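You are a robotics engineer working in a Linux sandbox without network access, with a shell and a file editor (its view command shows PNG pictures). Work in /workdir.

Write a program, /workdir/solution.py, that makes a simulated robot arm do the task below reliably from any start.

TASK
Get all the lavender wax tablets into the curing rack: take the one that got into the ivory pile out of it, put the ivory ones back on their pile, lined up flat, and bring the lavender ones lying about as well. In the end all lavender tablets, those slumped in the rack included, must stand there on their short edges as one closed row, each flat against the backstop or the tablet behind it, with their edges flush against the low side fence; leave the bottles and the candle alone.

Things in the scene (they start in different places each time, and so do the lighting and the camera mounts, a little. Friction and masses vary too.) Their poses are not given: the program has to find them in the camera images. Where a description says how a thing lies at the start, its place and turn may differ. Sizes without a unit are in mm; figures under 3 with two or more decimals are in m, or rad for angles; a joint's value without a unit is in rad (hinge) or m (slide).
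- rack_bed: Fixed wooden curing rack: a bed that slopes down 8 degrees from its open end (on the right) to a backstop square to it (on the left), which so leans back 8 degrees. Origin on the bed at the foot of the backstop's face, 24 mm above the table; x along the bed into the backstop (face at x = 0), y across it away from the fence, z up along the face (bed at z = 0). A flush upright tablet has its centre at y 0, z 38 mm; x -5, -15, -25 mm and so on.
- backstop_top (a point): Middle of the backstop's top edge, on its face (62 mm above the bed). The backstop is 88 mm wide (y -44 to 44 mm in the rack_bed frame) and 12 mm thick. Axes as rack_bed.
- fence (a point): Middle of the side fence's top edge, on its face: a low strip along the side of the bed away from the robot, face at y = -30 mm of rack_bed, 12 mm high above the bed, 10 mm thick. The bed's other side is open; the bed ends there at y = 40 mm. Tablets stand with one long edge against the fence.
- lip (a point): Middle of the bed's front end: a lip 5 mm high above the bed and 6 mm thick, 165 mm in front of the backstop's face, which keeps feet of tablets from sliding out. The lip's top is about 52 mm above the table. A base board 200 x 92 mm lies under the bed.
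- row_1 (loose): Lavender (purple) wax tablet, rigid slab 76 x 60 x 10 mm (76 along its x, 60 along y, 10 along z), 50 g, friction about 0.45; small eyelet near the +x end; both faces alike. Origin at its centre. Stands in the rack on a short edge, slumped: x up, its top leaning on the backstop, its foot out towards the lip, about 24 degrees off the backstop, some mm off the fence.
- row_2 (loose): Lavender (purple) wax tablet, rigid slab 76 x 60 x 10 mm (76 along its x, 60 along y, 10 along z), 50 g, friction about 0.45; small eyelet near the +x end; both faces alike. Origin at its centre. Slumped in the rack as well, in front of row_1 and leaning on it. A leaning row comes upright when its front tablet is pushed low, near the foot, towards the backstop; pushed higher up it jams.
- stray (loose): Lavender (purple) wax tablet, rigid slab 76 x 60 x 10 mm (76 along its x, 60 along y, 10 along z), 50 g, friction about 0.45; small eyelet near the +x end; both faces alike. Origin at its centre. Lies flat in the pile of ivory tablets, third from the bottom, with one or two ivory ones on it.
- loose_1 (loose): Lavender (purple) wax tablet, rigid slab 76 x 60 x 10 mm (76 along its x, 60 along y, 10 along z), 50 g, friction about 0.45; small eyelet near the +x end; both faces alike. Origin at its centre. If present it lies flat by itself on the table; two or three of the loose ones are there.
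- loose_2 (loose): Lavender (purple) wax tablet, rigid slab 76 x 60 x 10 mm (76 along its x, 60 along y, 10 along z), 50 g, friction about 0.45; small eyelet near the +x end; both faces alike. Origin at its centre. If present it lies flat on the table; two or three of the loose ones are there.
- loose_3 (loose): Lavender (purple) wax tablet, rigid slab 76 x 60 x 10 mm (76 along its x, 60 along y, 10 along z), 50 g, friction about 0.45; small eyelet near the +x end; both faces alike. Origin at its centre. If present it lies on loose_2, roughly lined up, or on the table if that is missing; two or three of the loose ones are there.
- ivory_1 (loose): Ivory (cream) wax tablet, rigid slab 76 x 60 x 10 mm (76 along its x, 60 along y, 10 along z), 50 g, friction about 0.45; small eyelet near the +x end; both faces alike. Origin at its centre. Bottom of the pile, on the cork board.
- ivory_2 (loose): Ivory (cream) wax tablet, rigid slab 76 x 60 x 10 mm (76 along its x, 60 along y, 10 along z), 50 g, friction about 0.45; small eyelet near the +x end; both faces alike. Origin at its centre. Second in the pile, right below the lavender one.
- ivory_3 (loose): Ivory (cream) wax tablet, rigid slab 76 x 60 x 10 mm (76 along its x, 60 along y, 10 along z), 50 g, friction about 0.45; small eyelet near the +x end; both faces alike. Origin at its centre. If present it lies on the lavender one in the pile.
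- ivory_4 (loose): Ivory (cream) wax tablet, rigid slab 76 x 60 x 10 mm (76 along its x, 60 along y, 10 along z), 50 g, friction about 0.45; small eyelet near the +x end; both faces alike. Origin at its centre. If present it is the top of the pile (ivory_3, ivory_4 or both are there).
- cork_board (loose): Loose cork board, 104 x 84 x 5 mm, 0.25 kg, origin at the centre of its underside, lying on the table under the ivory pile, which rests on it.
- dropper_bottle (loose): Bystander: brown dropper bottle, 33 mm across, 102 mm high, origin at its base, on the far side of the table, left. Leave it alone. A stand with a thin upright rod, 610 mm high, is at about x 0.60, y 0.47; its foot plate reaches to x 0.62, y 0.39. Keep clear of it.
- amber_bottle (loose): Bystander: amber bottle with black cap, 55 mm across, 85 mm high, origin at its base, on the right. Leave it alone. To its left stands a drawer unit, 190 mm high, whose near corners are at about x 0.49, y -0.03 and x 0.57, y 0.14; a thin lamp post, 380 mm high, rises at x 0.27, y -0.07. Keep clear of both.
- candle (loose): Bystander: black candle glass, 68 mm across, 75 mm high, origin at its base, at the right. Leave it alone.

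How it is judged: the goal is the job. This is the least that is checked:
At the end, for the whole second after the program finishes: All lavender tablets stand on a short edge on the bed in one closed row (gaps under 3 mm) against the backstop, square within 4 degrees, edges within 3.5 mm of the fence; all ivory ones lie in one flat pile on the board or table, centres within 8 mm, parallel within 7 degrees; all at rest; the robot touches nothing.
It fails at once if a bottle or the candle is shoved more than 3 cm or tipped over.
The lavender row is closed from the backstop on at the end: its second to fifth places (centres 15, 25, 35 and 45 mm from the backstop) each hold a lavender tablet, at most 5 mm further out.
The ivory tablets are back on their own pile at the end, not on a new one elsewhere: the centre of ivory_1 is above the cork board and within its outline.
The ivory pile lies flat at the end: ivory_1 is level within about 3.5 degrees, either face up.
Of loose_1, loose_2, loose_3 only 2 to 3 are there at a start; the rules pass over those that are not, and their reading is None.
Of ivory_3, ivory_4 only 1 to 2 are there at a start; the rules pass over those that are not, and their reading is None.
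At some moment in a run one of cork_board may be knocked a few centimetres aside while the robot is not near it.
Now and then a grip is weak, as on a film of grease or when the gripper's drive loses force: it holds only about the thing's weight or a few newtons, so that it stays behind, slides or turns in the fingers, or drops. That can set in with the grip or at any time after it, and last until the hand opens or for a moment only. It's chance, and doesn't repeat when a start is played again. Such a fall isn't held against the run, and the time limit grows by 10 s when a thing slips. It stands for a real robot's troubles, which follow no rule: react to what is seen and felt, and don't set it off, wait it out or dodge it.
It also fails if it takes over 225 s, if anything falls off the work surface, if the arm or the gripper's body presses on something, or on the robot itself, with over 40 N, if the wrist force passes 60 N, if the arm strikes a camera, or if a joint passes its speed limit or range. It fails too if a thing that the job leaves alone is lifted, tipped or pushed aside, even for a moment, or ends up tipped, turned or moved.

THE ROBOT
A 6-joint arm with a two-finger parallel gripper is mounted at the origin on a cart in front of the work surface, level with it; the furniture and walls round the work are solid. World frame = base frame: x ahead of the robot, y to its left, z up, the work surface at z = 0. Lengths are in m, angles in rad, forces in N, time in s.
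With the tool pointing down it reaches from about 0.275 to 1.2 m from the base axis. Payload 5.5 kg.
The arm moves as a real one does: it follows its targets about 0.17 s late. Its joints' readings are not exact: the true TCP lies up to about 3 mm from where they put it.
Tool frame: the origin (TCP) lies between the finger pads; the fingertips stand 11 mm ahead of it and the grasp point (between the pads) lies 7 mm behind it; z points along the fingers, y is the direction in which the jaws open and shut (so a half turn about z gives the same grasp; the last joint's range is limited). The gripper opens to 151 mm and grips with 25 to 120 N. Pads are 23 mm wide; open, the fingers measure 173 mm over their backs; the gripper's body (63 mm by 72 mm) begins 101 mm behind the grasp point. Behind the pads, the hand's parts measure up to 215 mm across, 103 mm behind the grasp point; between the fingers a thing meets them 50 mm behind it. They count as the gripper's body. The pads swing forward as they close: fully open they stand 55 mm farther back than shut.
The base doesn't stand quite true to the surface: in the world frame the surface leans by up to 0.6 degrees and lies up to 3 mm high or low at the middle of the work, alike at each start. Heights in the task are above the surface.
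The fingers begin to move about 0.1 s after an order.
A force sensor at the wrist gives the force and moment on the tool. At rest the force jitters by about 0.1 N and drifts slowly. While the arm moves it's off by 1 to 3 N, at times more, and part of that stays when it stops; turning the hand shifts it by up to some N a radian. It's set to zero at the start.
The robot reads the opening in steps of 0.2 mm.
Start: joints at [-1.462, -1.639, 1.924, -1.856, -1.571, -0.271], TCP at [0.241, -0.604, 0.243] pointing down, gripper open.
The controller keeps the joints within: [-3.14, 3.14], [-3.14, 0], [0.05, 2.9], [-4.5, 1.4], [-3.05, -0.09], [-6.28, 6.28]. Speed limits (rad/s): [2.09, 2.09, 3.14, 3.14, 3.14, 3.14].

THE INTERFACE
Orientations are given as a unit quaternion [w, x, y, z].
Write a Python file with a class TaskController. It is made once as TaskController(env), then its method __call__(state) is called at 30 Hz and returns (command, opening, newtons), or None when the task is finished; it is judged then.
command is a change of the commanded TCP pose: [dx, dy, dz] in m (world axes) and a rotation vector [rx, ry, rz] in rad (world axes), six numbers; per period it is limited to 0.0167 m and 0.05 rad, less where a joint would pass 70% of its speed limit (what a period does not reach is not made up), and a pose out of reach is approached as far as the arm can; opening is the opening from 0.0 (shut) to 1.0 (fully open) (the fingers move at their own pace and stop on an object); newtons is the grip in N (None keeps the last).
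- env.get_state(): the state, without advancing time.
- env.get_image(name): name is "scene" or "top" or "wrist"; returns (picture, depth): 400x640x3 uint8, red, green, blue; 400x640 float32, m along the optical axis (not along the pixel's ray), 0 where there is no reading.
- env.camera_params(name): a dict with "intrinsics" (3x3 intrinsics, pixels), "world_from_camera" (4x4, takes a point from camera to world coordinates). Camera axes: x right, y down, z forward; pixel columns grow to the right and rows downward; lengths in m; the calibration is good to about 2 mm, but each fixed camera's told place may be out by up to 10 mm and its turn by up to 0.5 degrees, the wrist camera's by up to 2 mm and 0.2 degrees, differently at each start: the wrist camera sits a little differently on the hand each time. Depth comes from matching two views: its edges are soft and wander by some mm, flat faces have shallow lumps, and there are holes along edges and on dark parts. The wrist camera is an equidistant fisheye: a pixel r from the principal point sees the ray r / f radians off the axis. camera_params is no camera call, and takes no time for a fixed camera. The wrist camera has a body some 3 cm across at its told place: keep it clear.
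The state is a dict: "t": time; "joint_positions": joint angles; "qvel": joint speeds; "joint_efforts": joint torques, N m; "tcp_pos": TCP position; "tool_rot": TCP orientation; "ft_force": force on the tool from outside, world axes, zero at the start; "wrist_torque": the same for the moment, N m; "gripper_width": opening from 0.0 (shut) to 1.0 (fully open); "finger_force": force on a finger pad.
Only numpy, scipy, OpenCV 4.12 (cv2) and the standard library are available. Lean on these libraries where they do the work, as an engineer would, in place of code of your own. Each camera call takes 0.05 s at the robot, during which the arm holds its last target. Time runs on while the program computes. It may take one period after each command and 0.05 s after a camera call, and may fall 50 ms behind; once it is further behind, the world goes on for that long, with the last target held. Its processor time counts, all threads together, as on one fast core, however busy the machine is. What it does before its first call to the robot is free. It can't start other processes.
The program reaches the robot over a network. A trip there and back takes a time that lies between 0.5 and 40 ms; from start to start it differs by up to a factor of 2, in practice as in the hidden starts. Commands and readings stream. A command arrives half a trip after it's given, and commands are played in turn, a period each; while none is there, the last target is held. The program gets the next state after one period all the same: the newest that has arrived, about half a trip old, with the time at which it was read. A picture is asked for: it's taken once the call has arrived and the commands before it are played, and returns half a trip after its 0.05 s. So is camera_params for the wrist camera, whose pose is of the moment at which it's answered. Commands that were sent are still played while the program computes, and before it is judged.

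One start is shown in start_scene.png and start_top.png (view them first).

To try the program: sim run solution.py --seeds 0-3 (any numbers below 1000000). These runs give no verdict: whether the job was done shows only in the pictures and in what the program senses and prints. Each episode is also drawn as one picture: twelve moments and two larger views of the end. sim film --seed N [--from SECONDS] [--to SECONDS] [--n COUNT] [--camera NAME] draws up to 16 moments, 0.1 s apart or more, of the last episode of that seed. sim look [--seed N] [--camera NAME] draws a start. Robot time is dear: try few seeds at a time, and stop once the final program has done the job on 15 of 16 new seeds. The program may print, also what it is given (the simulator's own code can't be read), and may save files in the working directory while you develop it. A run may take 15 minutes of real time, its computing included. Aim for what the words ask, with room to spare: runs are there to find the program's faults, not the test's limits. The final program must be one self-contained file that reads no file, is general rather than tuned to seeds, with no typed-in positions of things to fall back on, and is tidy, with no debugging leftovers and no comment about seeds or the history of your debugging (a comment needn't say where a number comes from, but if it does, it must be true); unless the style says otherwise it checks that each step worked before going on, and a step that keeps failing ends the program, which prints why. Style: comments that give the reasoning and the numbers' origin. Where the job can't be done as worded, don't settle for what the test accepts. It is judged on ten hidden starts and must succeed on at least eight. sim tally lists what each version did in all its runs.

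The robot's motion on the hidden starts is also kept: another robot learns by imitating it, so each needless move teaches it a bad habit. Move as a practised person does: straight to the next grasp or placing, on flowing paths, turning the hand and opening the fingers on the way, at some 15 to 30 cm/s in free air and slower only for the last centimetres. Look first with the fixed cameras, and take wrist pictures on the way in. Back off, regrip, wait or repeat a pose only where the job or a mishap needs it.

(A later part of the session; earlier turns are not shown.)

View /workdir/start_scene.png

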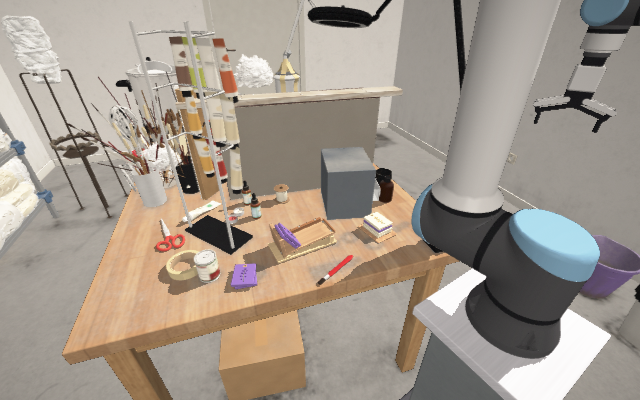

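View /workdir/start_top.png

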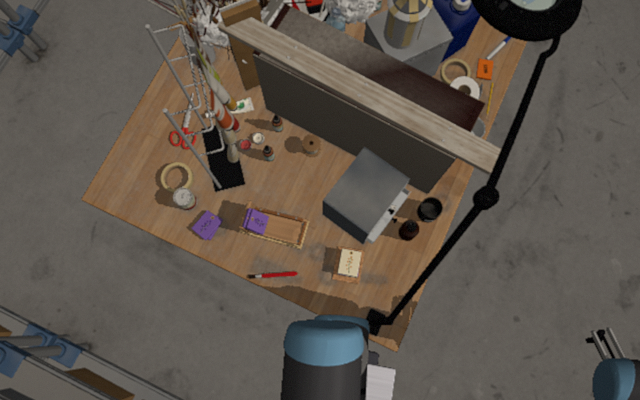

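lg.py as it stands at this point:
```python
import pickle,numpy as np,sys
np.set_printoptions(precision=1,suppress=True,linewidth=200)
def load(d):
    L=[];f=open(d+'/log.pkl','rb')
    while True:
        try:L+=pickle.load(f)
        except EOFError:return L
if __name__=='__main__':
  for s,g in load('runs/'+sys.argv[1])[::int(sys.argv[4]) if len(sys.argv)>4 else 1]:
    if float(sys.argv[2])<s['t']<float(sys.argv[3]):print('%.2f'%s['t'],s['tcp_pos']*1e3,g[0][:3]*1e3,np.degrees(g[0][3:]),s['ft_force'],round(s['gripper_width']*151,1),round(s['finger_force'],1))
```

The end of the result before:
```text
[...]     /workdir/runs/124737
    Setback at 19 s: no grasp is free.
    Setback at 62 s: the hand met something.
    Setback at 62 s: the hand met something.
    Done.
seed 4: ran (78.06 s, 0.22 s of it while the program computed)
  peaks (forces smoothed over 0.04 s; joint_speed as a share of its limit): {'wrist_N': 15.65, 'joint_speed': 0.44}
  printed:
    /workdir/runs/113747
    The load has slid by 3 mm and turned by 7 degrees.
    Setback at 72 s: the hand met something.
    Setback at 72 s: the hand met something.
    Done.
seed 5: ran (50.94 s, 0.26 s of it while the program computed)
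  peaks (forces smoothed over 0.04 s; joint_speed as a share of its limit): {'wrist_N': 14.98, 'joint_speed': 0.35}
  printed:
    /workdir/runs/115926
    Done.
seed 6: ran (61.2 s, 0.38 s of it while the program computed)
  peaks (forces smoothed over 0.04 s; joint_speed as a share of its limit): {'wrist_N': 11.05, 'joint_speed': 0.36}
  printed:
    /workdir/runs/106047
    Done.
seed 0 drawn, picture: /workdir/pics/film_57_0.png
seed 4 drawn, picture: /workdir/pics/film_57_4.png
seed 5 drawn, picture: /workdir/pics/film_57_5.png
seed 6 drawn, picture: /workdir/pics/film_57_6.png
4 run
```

```bash
cd /workdir && cut -c1-190 runs/s0/ev.txt | sed 's/np.float64//' | grep -v see_rack; python3 lg.py s0 59.5 63 3
```

View /workdir/pics/film_57_0.png

```text
0.0 plan [148ms] ([613.3, 250.2, 300.0], [0.0, 0.0, -180.0], 'zmax', 731.8, 'len', 1388.3, 'lack', [0.5, 0.0, 0.0, 0.2])
6.0 see_row [12ms] (True, 25.7, -53.1, 2)
6.0 survey [147ms] (([455.3, -85.4, 48.0], 116.6, 0.4, 'I', 5), [([660.9, 241.8, 10.7], 41.5, 0.4, 'L', 2)])
6.0 guess_stack [11ms] (True, [([660.9, 241.8, 10.7], 41.5, 0.4, 'L', 2), ([392.2, 392.8, -4.3], 74.1, 0.4, 'L', 1)])
6.0 choose_grasp [279ms] (([-5.8, -0.0, 4.7], 25.0, 1, 0.06), [-16.9, 18.7, -138.6])
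6.0 plan [55ms] ([674.2, 254.1, 62.7], [-16.9, 18.7, -138.6], 'zmax', 300.0, 'len', 245.7, 'lack', [0.0, 0.1, 0.0, 0.0])
7.9 stack_near [35ms] (([660.9, 241.8, 10.7], 41.5, 0.4, 'L', 2), ([659.6, 242.8, 9.8], 42.1, 0.4, 'L', 2))
7.9 choose_grasp [174ms] (([-5.8, 0.0, 4.7], 25.0, 1, 0.06), [-17.1, 18.5, -138.0])
7.9 plan [75ms] ([657.2, 240.7, 16.5], [-17.1, 18.5, -138.0], 'zmax', 64.6, 'len', 56.4, 'lack', [0.0, 0.0, 0.6, 0.0])
9.2 plan [135ms] ([516.4, 330.8, 97.6], [29.9, -6.7, -102.4], 'zmax', 100.7, 'len', 209.0, 'lack', [0.0, 0.0, 0.5, 0.0])
11.2 see_load [29ms] (([-5.8, 0.0, 4.7], 25.0, 1, 0.06), ([-6.0, 0.0, 5.1], 25.1, 1, 0.06))
11.2 plan [35ms] ([521.4, 349.6, 64.8], [29.7, -6.7, -102.3], 'zmax', 97.6, 'len', 38.7, 'lack', [0.4, 0.0, 0.0, 0.0])
12.4 see_row [11ms] (True, 28.6, -67.8, 3)
12.4 choose_grasp [273ms] (([-5.8, 0.0, 4.7], 25.0, 1, 0.06), [-17.1, 18.5, -138.0])
12.4 plan [59ms] ([672.9, 255.1, 51.8], [-17.1, 18.5, -138.0], 'zmax', 94.4, 'len', 212.1, 'lack', [0.0, 0.0, 0.0, 0.0])
14.5 stack_near [36ms] (([659.6, 242.7, -0.2], 42.1, 0.4, 'L', 1), ([663.0, 243.7, -0.3], 50.8, 0.4, 'L', 1))
14.5 choose_grasp [201ms] (([-4.5, -0.0, 4.7], 20.0, 1, 0.06), [-15.9, 12.6, -129.3])
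14.5 plan [135ms] ([661.4, 241.7, 5.7], [-15.9, 12.6, -129.3], 'zmax', 51.8, 'len', 55.3, 'lack', [0.0, 0.2, 0.6, 0.0])
15.9 plan [87ms] ([510.8, 318.1, 100.7], [28.9, -6.5, -102.3], 'zmax', 101.3, 'len', 217.0, 'lack', [0.0, 0.0, 0.5, 0.0])
17.8 see_load [39ms] (([-4.5, -0.0, 4.7], 20.0, 1, 0.06), ([-4.8, 0.0, 4.8], 20.2, 1, 0.06))
17.8 plan [39ms] ([518.3, 335.2, 66.1], [28.7, -6.4, -102.2], 'zmax', 100.7, 'len', 39.7, 'lack', [0.3, 0.0, 0.0, 0.0])
19.0 see_row [11ms] (True, 34.1, -88.4, 4)
19.0 Setback at 19 s: no grasp is free.
19.0 plan [35ms] ([613.3, 250.2, 300.0], [0.0, 0.0, -180.0], 'zmax', 300.0, 'len', 270.8, 'lack', [0.0, 0.0, 0.0, 0.0])
21.5 see_row [7ms] (True, 34.5, -89.1, 4)
21.5 survey [95ms] (([454.8, -85.1, 48.0], 117.4, 0.4, 'I', 5), [])
21.5 guess_stack [12ms] (True, [([407.0, 396.2, -0.9], 86.4, 0.4, 'L', 1)])
21.5 choose_grasp [67ms] (([-0.1, 0.0, -10.4], 5.0, 2, 0.076), [-2.7, 4.4, -152.6])
21.5 plan [100ms] ([457.8, -83.3, 87.5], [-2.7, 4.4, -152.6], 'zmax', 300.0, 'len', 452.2, 'lack', [0.0, 0.0, 0.0, 0.0])
23.9 stack_near [50ms] (([454.8, -85.1, 48.0], 117.4, 0.4, 'I', 5), ([451.6, -88.5, 47.9], 114.4, 0.4, 'I', 5))
23.9 choose_grasp [75ms] (([-0.1, -0.0, -10.4], 5.0, 2, 0.076), [-2.5, 4.5, -155.6])
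23.9 plan [27ms] ([450.7, -89.0, 37.6], [-2.5, 4.5, -155.6], 'zmax', 87.5, 'len', 51.6, 'lack', [0.0, 0.0, 0.0, 0.0])
25.1 plan [120ms] ([479.0, 120.0, 32.4], [-0.4, 5.0, -180.0], 'zmax', 66.4, 'len', 256.3, 'lack', [0.1, 0.1, 0.1, 0.0])
26.9 see_load [39ms] (([-0.1, -0.0, -10.4], 5.0, 2, 0.076), ([1.1, -0.0, -9.7], 5.0, 2, 0.076))
26.9 plan [35ms] ([480.3, 120.0, 3.1], [-0.4, 5.0, -180.0], 'zmax', 32.4, 'len', 29.3, 'lack', [0.4, 0.0, 0.0, 0.0])
28.1 stack_near [43ms] (([480.0, 120.1, 12.9], 90.0, 0.4, 'I', 2), ([479.8, 119.9, 11.6], 90.3, 0.4, 'I', 2))
28.1 choose_grasp [223ms] (([-8.2, -0.0, 4.0], 35.0, 1, 0.06), [31.5, 14.4, 114.4])
28.1 plan [157ms] ([461.6, -110.4, 77.0], [31.5, 14.4, -245.6], 'zmax', 77.0, 'len', 329.2, 'lack', [0.0, 0.1, 0.0, 0.0])
30.6 stack_near [40ms] (([451.6, -88.6, 27.9], 114.4, 0.4, 'L', 3), ([450.7, -91.7, 26.6], 116.5, 0.4, 'L', 3))
30.6 choose_grasp [275ms] (([-8.2, -0.0, 4.0], 35.0, 1, 0.06), [30.9, 15.5, 116.4])
30.6 plan [39ms] ([448.7, -87.7, 34.6], [30.9, 15.5, -243.6], 'zmax', 77.1, 'len', 54.7, 'lack', [0.0, 0.2, 0.0, 0.0])
31.9 plan [159ms] ([508.9, 297.3, 105.1], [23.0, -5.2, -102.5], 'zmax', 109.3, 'len', 445.5, 'lack', [0.0, 0.3, 0.0, 0.0])
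35.3 see_load [35ms] (([-8.2, -0.0, 4.0], 35.0, 1, 0.06), ([-8.3, 0.0, 4.6], 35.0, 1, 0.06))
35.3 plan [23ms] ([513.4, 312.3, 70.1], [23.1, -5.1, -102.1], 'zmax', 105.1, 'len', 38.9, 'lack', [0.3, 0.0, 0.0, 0.0])
36.5 see_row [7ms] (True, 35.9, -102.1, 5)
36.5 choose_grasp [325ms] (([-0.1, 0.0, -10.4], 5.0, 2, 0.076), [-0.4, 5.0, -179.8])
36.5 plan [71ms] ([483.1, 120.2, 51.0], [-0.4, 5.0, -179.8], 'zmax', 101.1, 'len', 223.1, 'lack', [0.0, 0.1, 0.0, 0.0])
38.9 stack_near [51ms] (([479.8, 119.9, 11.6], 90.3, 0.4, 'I', 2), ([480.1, 119.8, 11.5], 90.1, 0.4, 'I', 2))
38.9 choose_grasp [300ms] (([-0.1, -0.0, -10.4], 5.0, 2, 0.076), [-0.4, 5.0, -179.9])
38.9 plan [31ms] ([479.1, 119.7, 1.2], [-0.4, 5.0, -179.9], 'zmax', 51.0, 'len', 50.6, 'lack', [0.0, 0.1, 0.0, 0.0])
40.2 plan [123ms] ([493.1, -117.1, 77.5], [0.0, 0.0, -153.5], 'zmax', 77.5, 'len', 308.4, 'lack', [0.0, 0.1, 0.1, 0.0])
42.1 see_load [35ms] (([-0.1, -0.0, -10.4], 5.0, 2, 0.076), ([-0.1, 0.0, -10.1], 5.2, 2, 0.076))
42.1 stack_near [122ms] (([450.7, -91.8, 16.6], 116.5, 0.4, 'I', 2), ([463.4, -124.0, 18.3], 114.6, 0.4, 'I', 2))
42.1 plan [115ms] ([462.5, -124.3, 29.4], [-2.6, 4.7, -155.5], 'zmax', 77.5, 'len', 63.2, 'lack', [0.4, 0.0, 0.0, 0.0])
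43.5 stack_near [67ms] (([463.4, -123.8, 38.3], 114.6, 0.4, 'I', 4), ([462.9, -123.5, 38.0], 114.7, 0.4, 'I', 4))
43.5 choose_grasp [293ms] (([-10.9, -0.0, 1.5], 50.0, 1, 0.06), [-50.3, 3.1, -93.6])
43.5 plan [126ms] ([409.0, 428.9, 40.3], [-50.3, 3.1, -93.6], 'zmax', 152.1, 'len', 648.6, 'lack', [0.1, 0.5, 0.4, 0.0])
47.0 stack_near [43ms] (([407.0, 396.2, -0.9], 86.4, 0.4, 'L', 1), ([388.2, 397.6, -1.4], 74.5, 0.4, 'L', 1))
47.0 choose_grasp [254ms] (([-8.2, -0.0, 4.0], 35.0, 1, 0.06), [-34.1, 9.3, -105.6])
47.0 plan [35ms] ([387.0, 393.5, 6.6], [-34.1, 9.3, -105.6], 'zmax', 40.3, 'len', 56.7, 'lack', [0.0, 0.1, 0.0, 0.0])
48.5 plan [79ms] ([504.5, 288.1, 108.7], [20.1, -4.4, -102.0], 'zmax', 108.7, 'len', 216.3, 'lack', [0.0, 0.1, 0.0, 0.0])
50.3 see_load [31ms] (([-8.2, -0.0, 4.0], 35.0, 1, 0.06), ([-7.6, 0.0, 4.5], 35.1, 1, 0.06))
50.3 plan [23ms] ([510.9, 301.0, 71.9], [20.1, -4.4, -101.9], 'zmax', 108.7, 'len', 39.9, 'lack', [0.3, 0.0, 0.0, 0.0])
51.6 see_row [11ms] (True, 37.3, -116.1, 6)
51.6 plan [44ms] ([502.1, 263.7, 55.4], [5.5, -1.3, -102.1], 'zmax', 104.6, 'len', 97.5, 'lack', [0.2, 0.0, 0.0, 0.0])
56.3 push True brisk 58.1 went 62.3 [0.5, 0.3, 0.7, 0.7, 0.5, 0.1, 1.2, 1.7, 0.9, 0.4, 0.6, 1.5, 1.5, 1.7, 1.5, 1.5, 2.2, 1.6, 1.8, 1.6, 2.0, 1.8, 1.8, 1.1, 1.6, 1.5, 1.7, 1.8, 11.0]
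56.3 plan [84ms] ([527.2, 375.9, 110.2], [7.4, -1.7, -102.1], 'zmax', 117.5, 'len', 129.2, 'lack', [0.6, 0.1, 0.0, 0.0])
58.1 see_row [7ms] (True, -0.1, -57.7, 6)
58.1 fence_gaps [0ms] [8.4, 9.2, 7.2, 5.2, 3.2, 1.4]
58.1 plan [54ms] ([532.1, 382.6, 56.1], [-8.2, 1.6, -102.2], 'zmax', 110.2, 'len', 77.9, 'lack', [0.6, 0.6, 0.6, 0.0])
61.4 push False brisk 10.2 went 12.8 [0.0, -0.1, -0.3, 1.1, 0.9, 0.7, 1.2, 1.7, 1.8, 6.5, 12.5, 15.0, 15.3, 15.9, 15.8, 15.9, 15.9, 15.7]
61.6 plan [63ms] ([527.7, 375.8, 109.9], [7.4, -1.7, -102.2], 'zmax', 112.9, 'len', 80.7, 'lack', [0.6, 0.6, 0.6, 0.0])
61.6 Setback at 62 s: the hand met something.
61.6 plan [130ms] ([613.3, 250.2, 300.0], [0.0, 0.0, -180.0], 'zmax', 300.0, 'len', 308.5, 'lack', [0.6, 0.7, 0.6, 0.0])
61.7 Setback at 62 s: the hand met something.
61.7 plan [103ms] ([613.3, 250.2, 300.0], [0.0, 0.0, -180.0], 'zmax', 300.0, 'len', 307.5, 'lack', [0.6, 0.7, 0.6, 0.0])
64.1 see_row [7ms] (True, 0.2, -60.6, 6)
64.1 survey [155ms] (([468.7, -118.2, 38.3], 118.0, 0.4, 'I', 4), [])
64.1 plan [59ms] ([530.5, 376.9, 109.0], [7.4, -1.8, -102.5], 'zmax', 300.0, 'len', 243.7, 'lack', [0.0, 0.0, 0.0, 0.0])
66.2 see_row [7ms] (True, 0.0, -59.4, 6)
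66.2 fence_gaps [3ms] [-0.8, -0.4, -0.2, -0.0, 0.2, 0.4]
66.2 Done.
59.57 [532.1 382.8  57.9] [532.1 382.6  56.1] [  -8.2    1.6 -102.2] [ 2.2 -1.1 -0.9] 90.0 0.0
59.67 [532.1 382.7  56.7] [532.3 382.6  56.1] [  -8.2    1.6 -102.2] [ 2.1 -1.  -0.4] 90.0 0.0
59.77 [532.2 382.6  56.3] [534.1 382.2  56.1] [  -8.2    1.6 -102.2] [ 2.1 -1.  -0.9] 90.0 0.0
59.87 [533.2 382.4  56.2] [536.8 381.6  56.1] [  -8.2    1.6 -102.2] [ 2.4 -1.  -0.6] 90.0 0.0
59.97 [535.2 381.9  56.1] [539.5 381.   56.1] [  -8.2    1.6 -102.2] [ 0.9 -1.4 -0. ] 90.0 0.6
60.07 [537.6 381.4  56.1] [541.7 380.5  56.1] [  -8.2    1.6 -102.2] [ 1.1 -1.4 -0.2] 90.0 0.7
60.17 [539.9 380.9  56.1] [542.6 380.3  56.1] [  -8.2    1.6 -102.2] [ 1.2 -1.4  0.1] 90.0 0.7
60.27 [541.5 380.6  56.1] [543.5 380.2  56.1] [  -8.2    1.6 -102.2] [ 0.9 -0.8  0.7] 90.0 0.7
60.37 [542.6 380.3  56.1] [544.4 380.   56.1] [  -8.2    1.6 -102.2] [ 0.5 -0.7  0.2] 90.0 0.7
60.47 [543.6 380.1  56.1] [545.3 379.8  56.1] [  -8.2    1.6 -102.2] [ 0.3 -0.9  0.2] 90.0 0.8
60.57 [544.3 380.   56. ] [546.1 379.6  56.1] [  -8.2    1.6 -102.2] [-4.4  0.1  3.6] 90.0 3.4
60.67 [544.5 379.9  55.9] [546.1 379.6  56.1] [  -8.2    1.6 -102.2] [-10.2   1.5   7.4] 90.0 6.4
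60.77 [544.6 379.9  55.8] [546.1 379.6  56.1] [  -8.2    1.6 -102.2] [-12.7   1.8   9.4] 90.0 7.5
60.87 [544.6 379.9  55.8] [546.1 379.6  56.1] [  -8.2    1.6 -102.2] [-13.    1.8   9.8] 90.0 8.0
60.97 [544.7 379.9  55.8] [546.1 379.6  56.1] [  -8.2    1.6 -102.2] [-13.6   1.9   9.9] 90.0 8.1
61.07 [544.6 379.9  55.8] [546.1 379.6  56.1] [  -8.2    1.6 -102.2] [-13.5   1.7  10. ] 90.0 8.1
61.17 [544.7 379.9  55.8] [546.1 379.6  56.1] [  -8.2    1.6 -102.2] [-13.6   1.9  10.2] 90.0 8.1
61.27 [544.7 379.9  55.8] [546.1 379.6  56.1] [  -8.2    1.6 -102.2] [-13.6   1.8  10.2] 90.0 8.1
61.37 [544.7 379.9  55.8] [546.1 379.6  56.1] [  -8.2    1.6 -102.2] [-13.5   1.6  10. ] 90.0 8.1
61.47 [544.6 380.   55.8] [544.  380.1  56.1] [  -8.2    1.6 -102.2] [-11.6   1.8   8.7] 90.0 7.2
61.57 [544.2 380.   55.9] [542.2 380.4  56.1] [  -8.2    1.6 -102.2] [ 0.1 -0.4 -1. ] 90.0 1.1
61.67 [543.3 380.2  56.2] [542.2 380.5  57.4] [  -8.2    1.6 -102.2] [ 2.1 -1.3 -1. ] 90.0 0.0
61.77 [542.6 380.4  56.8] [542.2 380.5  59. ] [  -8.2    1.6 -102.2] [ 2.  -1.  -0.9] 90.0 0.0
61.87 [542.3 380.5  58.1] [542.2 380.5  65.8] [  -8.2    1.6 -102.2] [ 2.3 -0.8 -1.4] 90.0 0.0
61.97 [542.1 380.4  62.4] [541.9 379.9  75. ] [  -8.1    1.5 -102.5] [ 2.4 -0.6 -1.5] 90.0 0.0
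62.07 [542.1 380.2  69.4] [540.8 377.9  79.6] [  -7.9    1.3 -103.6] [ 2.3 -0.8 -0.4] 90.0 0.0
62.17 [541.4 378.8  75.8] [538.  372.6  89.9] [  -7.2    0.5 -106.4] [ 2.9 -0.8 -0.7] 94.9 0.0
62.27 [539.5 375.3  84. ] [534.  364.9 104.1] [  -6.3   -0.6 -110.6] [ 2.8 -0.2 -0.8] 101.9 0.0
62.37 [536.4 369.3  95.6] [529.7 355.7 120.6] [  -5.2   -1.8 -115.6] [ 3.5 -0.6 -0.2] 107.9 0.0
62.47 [532.6 361.4 110.3] [526.2 346.5 137.1] [  -4.1   -2.9 -120.6] [ 2.8 -1.  -0. ] 113.0 0.0
62.57 [529.  352.6 126.2] [524.2 337.2 153.6] [  -3.1   -3.9 -125.8] [ 2.6 -3.   0. ] 117.7 0.0
62.67 [526.4 343.5 142.6] [524.5 327.9 169.9] [  -2.2   -4.6 -131.2] [ 2.8 -2.1  0.1] 122.1 0.0
62.77 [525.3 334.3 158.8] [528.5 319.  185.7] [  -1.6   -4.8 -136.6] [ 3.  -3.8  0.6] 126.7 0.0
62.87 [527.1 325.3 174.7] [538.  310.9 200. ] [  -1.3   -4.3 -141.9] [ 2.3 -3.6  0.5] 131.8 0.0
62.97 [533.4 316.9 189.6] [551.8 303.8 212.4] [  -1.4   -3.3 -146.9] [ 1.8 -3.2  0.4] 137.4 0.0
```

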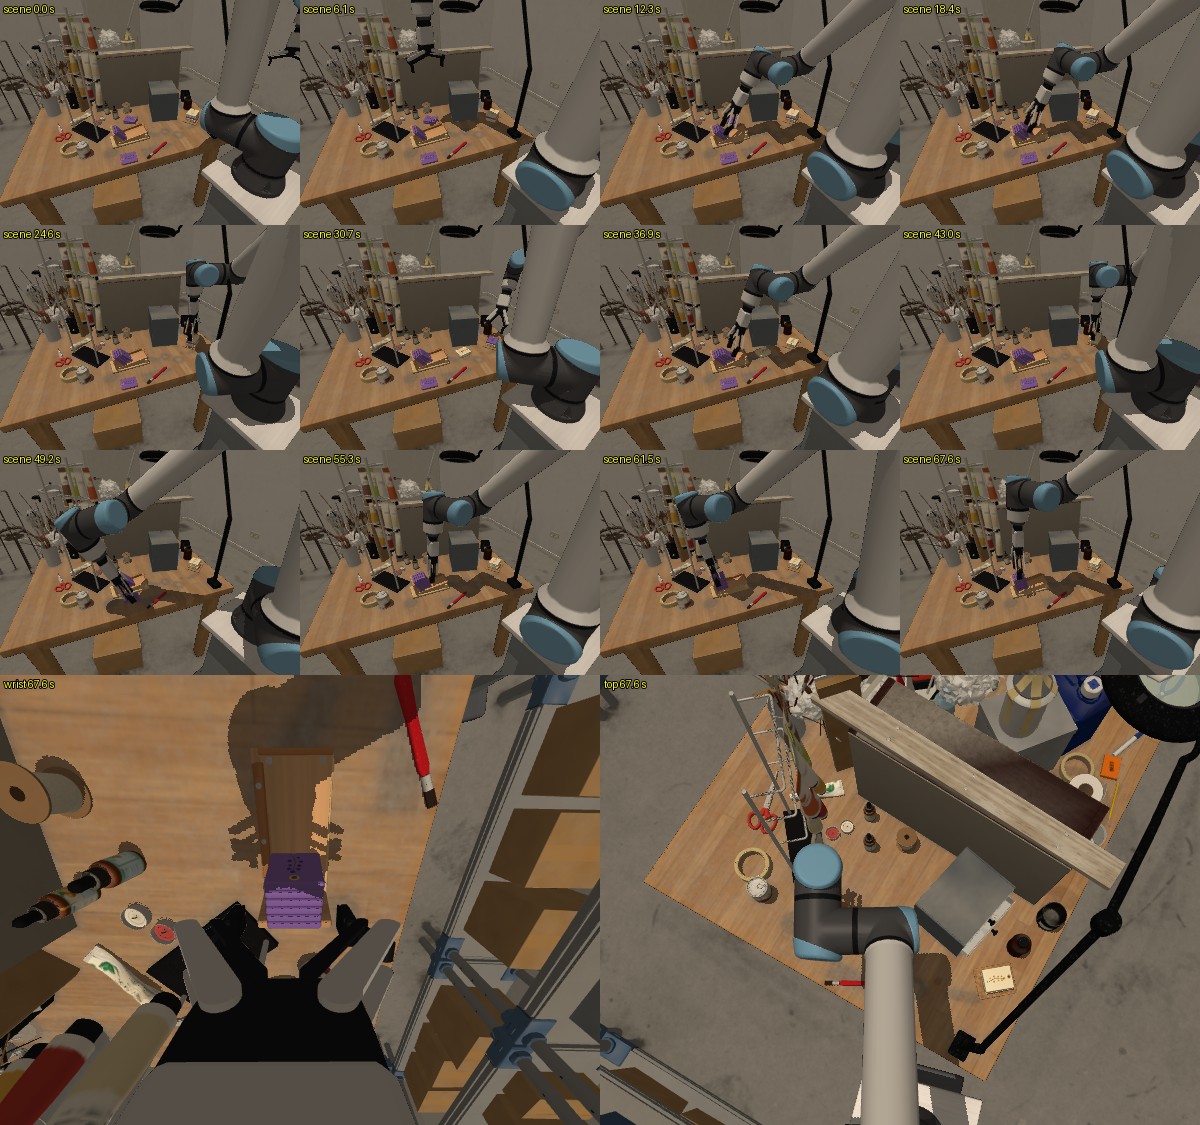

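```bash
cd /workdir && cut -c1-190 runs/s4/ev.txt | sed 's/np.float64//' | grep -v see_rack | head -64; python3 lg.py s4 18.6 21 2
```

```text
0.0 plan [173ms] ([558.4, 255.1, 300.0], [0.0, 0.0, -180.0], 'zmax', 740.2, 'len', 1350.7, 'lack', [0.5, 0.2, 0.3, 0.0])
5.8 see_row [8ms] (True, 26.6, -53.8, 2)
5.8 survey [158ms] (([425.8, 73.3, 47.9], 145.6, 0.3, 'I', 5), [([470.8, 498.0, 11.1], 139.7, 0.3, 'L', 2), ([653.6, 244.2, 2.4], 56.6, 0.3, 'L', 1)])
5.8 guess_stack [8ms] (True, [([470.8, 498.0, 11.1], 139.7, 0.3, 'L', 2), ([653.6, 244.2, 2.4], 56.6, 0.3, 'L', 1)])
5.8 choose_grasp [155ms] (([-3.1, -0.0, 10.7], 50.0, 1, 0.06), [-32.5, -38.2, -40.2])
5.8 plan [96ms] ([436.8, 526.9, 52.3], [-32.5, -38.2, -40.2], 'zmax', 300.0, 'len', 388.3, 'lack', [0.0, 0.0, 0.0, 0.0])
9.1 stack_near [43ms] (([470.8, 498.0, 11.1], 139.7, 0.3, 'L', 2), ([465.5, 502.8, 9.7], 142.1, 0.3, 'L', 2))
9.1 choose_grasp [171ms] (([-10.9, 0.0, 1.5], 50.0, 1, 0.06), [-30.9, -39.6, -37.8])
9.1 plan [47ms] ([470.1, 499.2, 19.0], [-30.9, -39.6, -37.8], 'zmax', 52.3, 'len', 63.6, 'lack', [0.6, 0.0, 0.0, 0.0])
10.5 plan [207ms] ([472.2, 311.2, 104.3], [8.6, -1.8, -101.2], 'zmax', 152.0, 'len', 299.5, 'lack', [0.6, 0.6, 0.0, 0.0])
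12.8 see_load [32ms] (([-10.9, 0.0, 1.5], 50.0, 1, 0.06), ([-10.8, 0.0, 2.1], 49.8, 1, 0.06))
12.8 plan [41ms] ([474.3, 316.7, 65.3], [8.7, -1.8, -101.1], 'zmax', 104.3, 'len', 40.1, 'lack', [0.5, 0.0, 0.0, 0.0])
14.1 see_row [7ms] (True, 27.5, -66.7, 3)
14.1 choose_grasp [215ms] (([-5.8, 0.0, 4.7], 25.0, 1, 0.06), [20.6, -13.8, 56.7])
14.1 plan [67ms] ([643.7, 229.5, 54.4], [20.6, -13.8, 56.7], 'zmax', 99.7, 'len', 228.6, 'lack', [0.2, 0.0, 0.0, 0.0])
17.4 stack_near [27ms] (([653.6, 244.2, 2.4], 56.6, 0.3, 'L', 1), ([652.9, 242.4, 1.8], 57.1, 0.3, 'L', 1))
17.4 choose_grasp [203ms] (([-5.8, -0.0, 4.7], 25.0, 1, 0.06), [20.7, -13.6, 57.2])
17.4 plan [54ms] ([654.7, 245.1, 8.5], [20.7, -13.6, 57.2], 'zmax', 54.5, 'len', 55.9, 'lack', [0.0, 0.6, 0.0, 0.0])
18.8 plan [122ms] ([465.9, 291.0, 102.8], [24.3, -4.9, -101.1], 'zmax', 109.1, 'len', 241.9, 'lack', [0.0, 0.5, 0.0, 0.0])
21.9 see_load [31ms] (([-5.8, -0.0, 4.7], 25.0, 1, 0.06), ([-6.2, 0.0, 5.4], 25.2, 1, 0.06))
21.9 plan [36ms] ([471.9, 305.3, 67.4], [24.0, -4.9, -101.2], 'zmax', 102.8, 'len', 39.0, 'lack', [0.4, 0.0, 0.3, 0.0])
23.2 see_row [11ms] (True, 33.8, -87.8, 4)
23.2 choose_grasp [211ms] (([-10.9, 0.0, 1.5], 50.0, 1, 0.06), [-30.9, -39.6, -37.8])
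23.2 plan [130ms] ([439.9, 522.8, 41.0], [-30.9, -39.6, -37.8], 'zmax', 125.1, 'len', 295.5, 'lack', [0.2, 0.0, 0.2, 0.0])
25.8 stack_near [43ms] (([465.5, 502.7, -0.3], 142.1, 0.3, 'L', 1), ([469.6, 501.3, -0.3], 133.3, 0.3, 'L', 1))
25.8 choose_grasp [113ms] (([-1.6, 0.0, 11.0], 45.0, 1, 0.06), [-33.0, -30.9, -46.7])
25.8 plan [35ms] ([465.0, 506.2, 8.6], [-33.0, -30.9, -46.7], 'zmax', 41.0, 'len', 55.9, 'lack', [0.6, 0.1, 0.0, 0.0])
27.2 plan [145ms] ([463.7, 281.2, 118.9], [13.5, -2.7, -101.0], 'zmax', 161.4, 'len', 343.7, 'lack', [0.6, 0.6, 0.0, 0.0])
29.6 see_load [35ms] (([-1.6, 0.0, 11.0], 45.0, 1, 0.06), ([-3.7, 0.0, 12.7], 51.7, 1, 0.06))
29.6 The load has slid by 3 mm and turned by 7 degrees.
29.6 plan [38ms] ([468.8, 288.5, 82.0], [6.9, -1.5, -101.1], 'zmax', 118.9, 'len', 38.6, 'lack', [0.4, 0.0, 0.0, 0.0])
30.9 see_row [11ms] (True, 35.6, -102.9, 5)
30.9 choose_grasp [87ms] (([-0.7, -0.0, -8.9], 15.0, 2, 0.076), [-12.6, 8.4, -124.4])
30.9 plan [43ms] ([431.5, 81.7, 87.7], [-12.6, 8.4, -124.4], 'zmax', 116.6, 'len', 240.9, 'lack', [0.0, 0.0, 0.0, 0.0])
32.8 stack_near [71ms] (([425.8, 73.3, 47.9], 145.6, 0.3, 'I', 5), ([424.6, 71.5, 47.5], 146.9, 0.3, 'I', 5))
32.8 choose_grasp [111ms] (([-0.7, -0.0, -8.9], 15.0, 2, 0.076), [-12.8, 8.1, -123.1])
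32.8 plan [45ms] ([423.0, 69.0, 39.1], [-12.8, 8.1, -123.1], 'zmax', 87.7, 'len', 55.3, 'lack', [0.0, 0.2, 0.0, 0.0])
34.1 plan [154ms] ([628.5, 177.5, 35.3], [-13.2, 7.4, -120.0], 'zmax', 89.8, 'len', 321.1, 'lack', [0.1, 0.0, 0.0, 0.0])
36.1 see_load [35ms] (([-0.7, -0.0, -8.9], 15.0, 2, 0.076), ([-0.5, -0.0, -8.3], 15.0, 2, 0.076))
36.1 plan [35ms] ([628.7, 177.8, 5.0], [-13.3, 7.5, -120.0], 'zmax', 35.3, 'len', 30.3, 'lack', [0.4, 0.0, 0.0, 0.0])
37.3 stack_near [59ms] (([630.0, 180.1, 12.8], 150.0, 0.3, 'I', 2), ([630.1, 180.5, 11.4], 149.6, 0.3, 'I', 2))
37.3 choose_grasp [185ms] (([-3.2, 0.0, 0.8], 15.0, 1, 0.076), [-12.8, 8.1, -123.1])
37.3 plan [190ms] ([430.0, 80.0, 77.4], [-12.8, 8.1, -123.1], 'zmax', 80.8, 'len', 326.5, 'lack', [0.1, 0.0, 0.0, 0.0])
39.4 stack_near [39ms] (([424.6, 71.4, 27.5], 146.9, 0.3, 'L', 3), ([423.7, 71.5, 27.6], 147.0, 0.3, 'L', 3))
39.4 choose_grasp [182ms] (([-3.2, 0.0, 0.8], 15.0, 1, 0.076), [-12.8, 8.1, -123.0])
39.4 plan [39ms] ([422.1, 69.0, 29.2], [-12.8, 8.1, -123.0], 'zmax', 77.4, 'len', 52.2, 'lack', [0.0, 0.2, 0.0, 0.0])
40.6 plan [143ms] ([615.0, 303.0, 34.7], [14.7, -0.1, -270.0], 'zmax', 91.4, 'len', 345.1, 'lack', [0.1, 0.1, 0.0, 0.0])
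43.8 see_load [31ms] (([-3.2, 0.0, 0.8], 15.0, 1, 0.076), ([-3.5, 0.0, 1.6], 15.1, 1, 0.076))
43.8 plan [28ms] ([615.0, 303.0, 5.0], [14.8, -0.1, -270.0], 'zmax', 34.7, 'len', 29.7, 'lack', [0.4, 0.0, 0.0, 0.0])
45.0 stack_near [58ms] (([615.0, 300.0, 2.6], 0.0, 0.3, 'L', 1), ([614.9, 299.7, 1.1], 179.7, 0.3, 'L', 1))
45.0 choose_grasp [195ms] (([0.7, 0.0, -8.9], -15.0, 2, 0.076), [-13.2, 7.5, 59.6])
45.0 plan [125ms] ([635.2, 189.3, 51.3], [-13.2, 7.5, 59.6], 'zmax', 51.4, 'len', 151.7, 'lack', [0.0, 0.1, 0.0, 0.0])
50.5 stack_near [58ms] (([630.1, 180.5, 11.4], 149.6, 0.3, 'I', 2), ([630.9, 181.2, 11.7], 149.7, 0.3, 'I', 2))
50.5 choose_grasp [143ms] (([0.7, 0.0, -8.9], -15.0, 2, 0.076), [-13.2, 7.5, 59.6])
50.5 plan [33ms] ([629.4, 178.6, 3.3], [-13.2, 7.5, 59.6], 'zmax', 51.3, 'len', 49.6, 'lack', [0.0, 0.0, 0.0, 0.0])
51.7 plan [209ms] ([372.1, 69.0, 60.4], [-12.8, 8.1, 57.0], 'zmax', 89.3, 'len', 355.8, 'lack', [0.3, 0.2, 0.0, 0.0])
53.7 see_load [31ms] (([0.7, 0.0, -8.9], -15.0, 2, 0.076), ([0.1, -0.0, -8.2], -14.7, 2, 0.076))
53.7 stack_near [83ms] (([423.7, 71.4, 17.6], 147.0, 0.3, 'I', 2), ([424.5, 72.7, 18.2], 144.4, 0.3, 'I', 2))
53.7 plan [41ms] ([423.3, 71.0, 31.5], [-12.2, 8.5, 54.3], 'zmax', 60.4, 'len', 68.7, 'lack', [0.4, 0.0, 0.0, 0.0])
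55.1 stack_near [87ms] (([424.5, 72.8, 38.2], 144.4, 0.3, 'I', 4), ([425.0, 73.4, 37.7], 144.5, 0.3, 'I', 4))
55.1 choose_grasp [297ms] (([-8.2, 0.0, 4.0], 35.0, 1, 0.06), [-0.4, -35.1, -0.2])
55.1 plan [87ms] ([590.5, 300.1, 50.0], [-0.4, -35.1, -0.2], 'zmax', 88.1, 'len', 329.7, 'lack', [0.1, 0.2, 0.0, 0.0])
57.6 stack_near [39ms] (([614.9, 299.7, 1.1], 179.7, 0.3, 'L', 1), ([612.5, 300.2, 1.8], 179.9, 0.3, 'L', 1))
57.6 choose_grasp [265ms] (([-8.2, -0.0, 4.0], 35.0, 1, 0.06), [-0.3, -35.1, -0.0])
18.62 [654.5 245.    8.9] [654.7 245.1   8.5] [ 20.7 -13.6  57.2] [ 3.8 -0.1 -0.2] 76.0 0.0
18.68 [654.6 245.1   8.7] [654.7 245.1   8.5] [ 20.7 -13.6  57.2] [ 3.7  0.1 -0.2] 68.3 0.0
18.75 [654.7 245.1   8.7] [654.7 245.1   8.5] [ 20.7 -13.6  57.2] [-4.2 -3.7 23.7] 58.1 33.6
18.82 [655.1 245.2   9. ] [654.7 245.2  10.1] [ 20.7 -13.6  57.2] [2.7 0.1 6.4] 57.8 41.9
18.88 [654.9 245.2   9.2] [654.6 245.2  14.1] [ 20.7 -13.6  57.2] [ 3.7 -0.  -0.5] 57.6 42.4
18.95 [654.5 245.1  10.4] [654.6 245.2  20.3] [ 20.7 -13.6  57.2] [ 4.  -0.1 -1.1] 57.6 42.4
19.02 [654.4 245.1  13.5] [654.6 245.2  28.2] [ 20.7 -13.6  57.2] [ 4.   0.1 -1.4] 57.6 42.4
19.08 [654.4 245.2  18.6] [653.9 245.6  33.1] [ 20.7 -13.6  56.5] [ 4.1 -0.1 -1.2] 57.6 42.4
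19.15 [654.4 245.2  24.4] [652.  246.8  35.9] [ 20.6 -13.4  54.5] [4.6 0.1 0.1] 57.6 42.4
19.22 [653.8 245.7  29.4] [649.1 248.4  38.6] [ 20.5 -13.2  51.8] [ 4.  -0.3  0.1] 57.6 42.4
19.28 [652.3 246.6  33.3] [645.5 250.5  41.5] [ 20.4 -12.8  48.2] [ 4.1 -0.4 -0.6] 57.6 42.4
19.35 [649.9 247.9  36.6] [641.1 253.1  44.7] [ 20.2 -12.5  43.9] [4.1 0.  0.2] 57.6 42.4
19.42 [646.7 249.8  39.8] [636.4 255.8  48. ] [ 20.  -12.1  39.3] [ 3.5 -0.5 -1.2] 57.6 42.4
19.48 [642.8 252.1  43. ] [631.6 258.5  51.2] [ 19.8 -11.7  34.7] [ 3.8 -0.2 -0.8] 57.6 42.4
19.55 [638.5 254.5  46.2] [626.9 261.1  54.4] [ 19.6 -11.3  30.1] [ 3.8 -0.1 -1. ] 57.6 42.4
19.62 [634.  257.1  49.4] [622.1 263.7  57.5] [ 19.5 -10.9  25.5] [ 4.1 -0.4 -0.7] 57.6 42.4
19.68 [629.4 259.7  52.6] [617.3 266.1  60.6] [ 19.3 -10.5  20.9] [ 3.7 -0.9 -0.3] 57.6 42.4
19.75 [624.7 262.3  55.7] [612.5 268.5  63.7] [ 19.2 -10.2  16.3] [ 3.1 -0.6 -1.1] 57.6 42.4
19.82 [619.9 264.8  58.9] [607.6 270.9  66.7] [19.1 -9.8 11.7] [ 3.  -0.2 -0.8] 57.6 42.4
19.88 [615.1 267.2  61.9] [602.7 273.   69.8] [19.  -9.5  7.1] [ 3.7 -1.2 -0.6] 57.6 42.4
19.95 [610.2 269.6  65. ] [597.7 275.1  72.8] [19.  -9.1  2.4] [ 3.2 -0.8 -1.7] 57.6 42.4
20.02 [605.3 271.8  68.1] [592.7 277.   75.9] [18.9 -8.8 -2.2] [ 3.4 -1.  -1.5] 57.6 42.4
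20.08 [600.4 273.9  71.2] [587.6 278.7  79. ] [19.  -8.6 -6.8] [ 3.  -0.8 -1.3] 57.6 42.4
20.15 [595.4 275.8  74.2] [582.4 280.1  82.1] [ 19.1  -8.3 -11.4] [ 2.9 -0.3 -0.5] 57.6 42.4
20.22 [590.3 277.6  77.3] [577.1 281.2  85.1] [ 19.2  -8.1 -16.1] [ 3.4 -0.3 -0.8] 57.6 42.4
20.28 [585.1 279.1  80.4] [571.7 282.   88.2] [ 19.4  -7.9 -20.7] [ 2.4 -1.7 -0.5] 57.6 42.4
20.35 [579.9 280.3  83.5] [566.2 282.5  91.1] [ 19.7  -7.8 -25.3] [ 1.6 -0.6 -0.8] 57.6 42.4
20.42 [574.5 281.2  86.5] [560.5 282.8  94. ] [ 20.   -7.6 -29.9] [ 2.3 -1.  -1.5] 57.6 42.4
20.48 [569.1 281.9  89.5] [554.8 283.   96.7] [ 20.4  -7.5 -34.5] [ 1.5 -1.6 -0.5] 57.6 42.4
20.55 [563.5 282.4  92.4] [549.  283.1  99.1] [ 20.7  -7.4 -39.1] [ 1.9 -1.6 -1.2] 57.6 42.4
20.62 [557.8 282.7  95.1] [543.2 283.2 101.3] [ 21.1  -7.3 -43.7] [ 1.5 -1.1 -1. ] 57.6 42.4
20.68 [552.1 282.9  97.7] [537.3 283.4 103.3] [ 21.4  -7.2 -48.4] [ 0.8 -1.2 -0.9] 57.6 42.4
20.75 [546.2 283.1 100. ] [531.4 283.8 104.9] [ 21.7  -7.  -53. ] [ 1.  -1.  -1.5] 57.6 42.4
20.82 [540.4 283.3 102. ] [525.5 284.5 106.4] [ 22.   -6.8 -57.6] [ 0.5 -1.2 -1.1] 57.6 42.4
20.88 [534.5 283.7 103.8] [519.5 285.3 107.5] [ 22.2  -6.6 -62.2] [ 0.4 -0.6 -1.2] 57.6 42.4
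20.95 [528.6 284.2 105.4] [513.6 286.2 108.3] [ 22.4  -6.4 -66.9] [ 0.  -0.4 -1.4] 57.6 42.4
```

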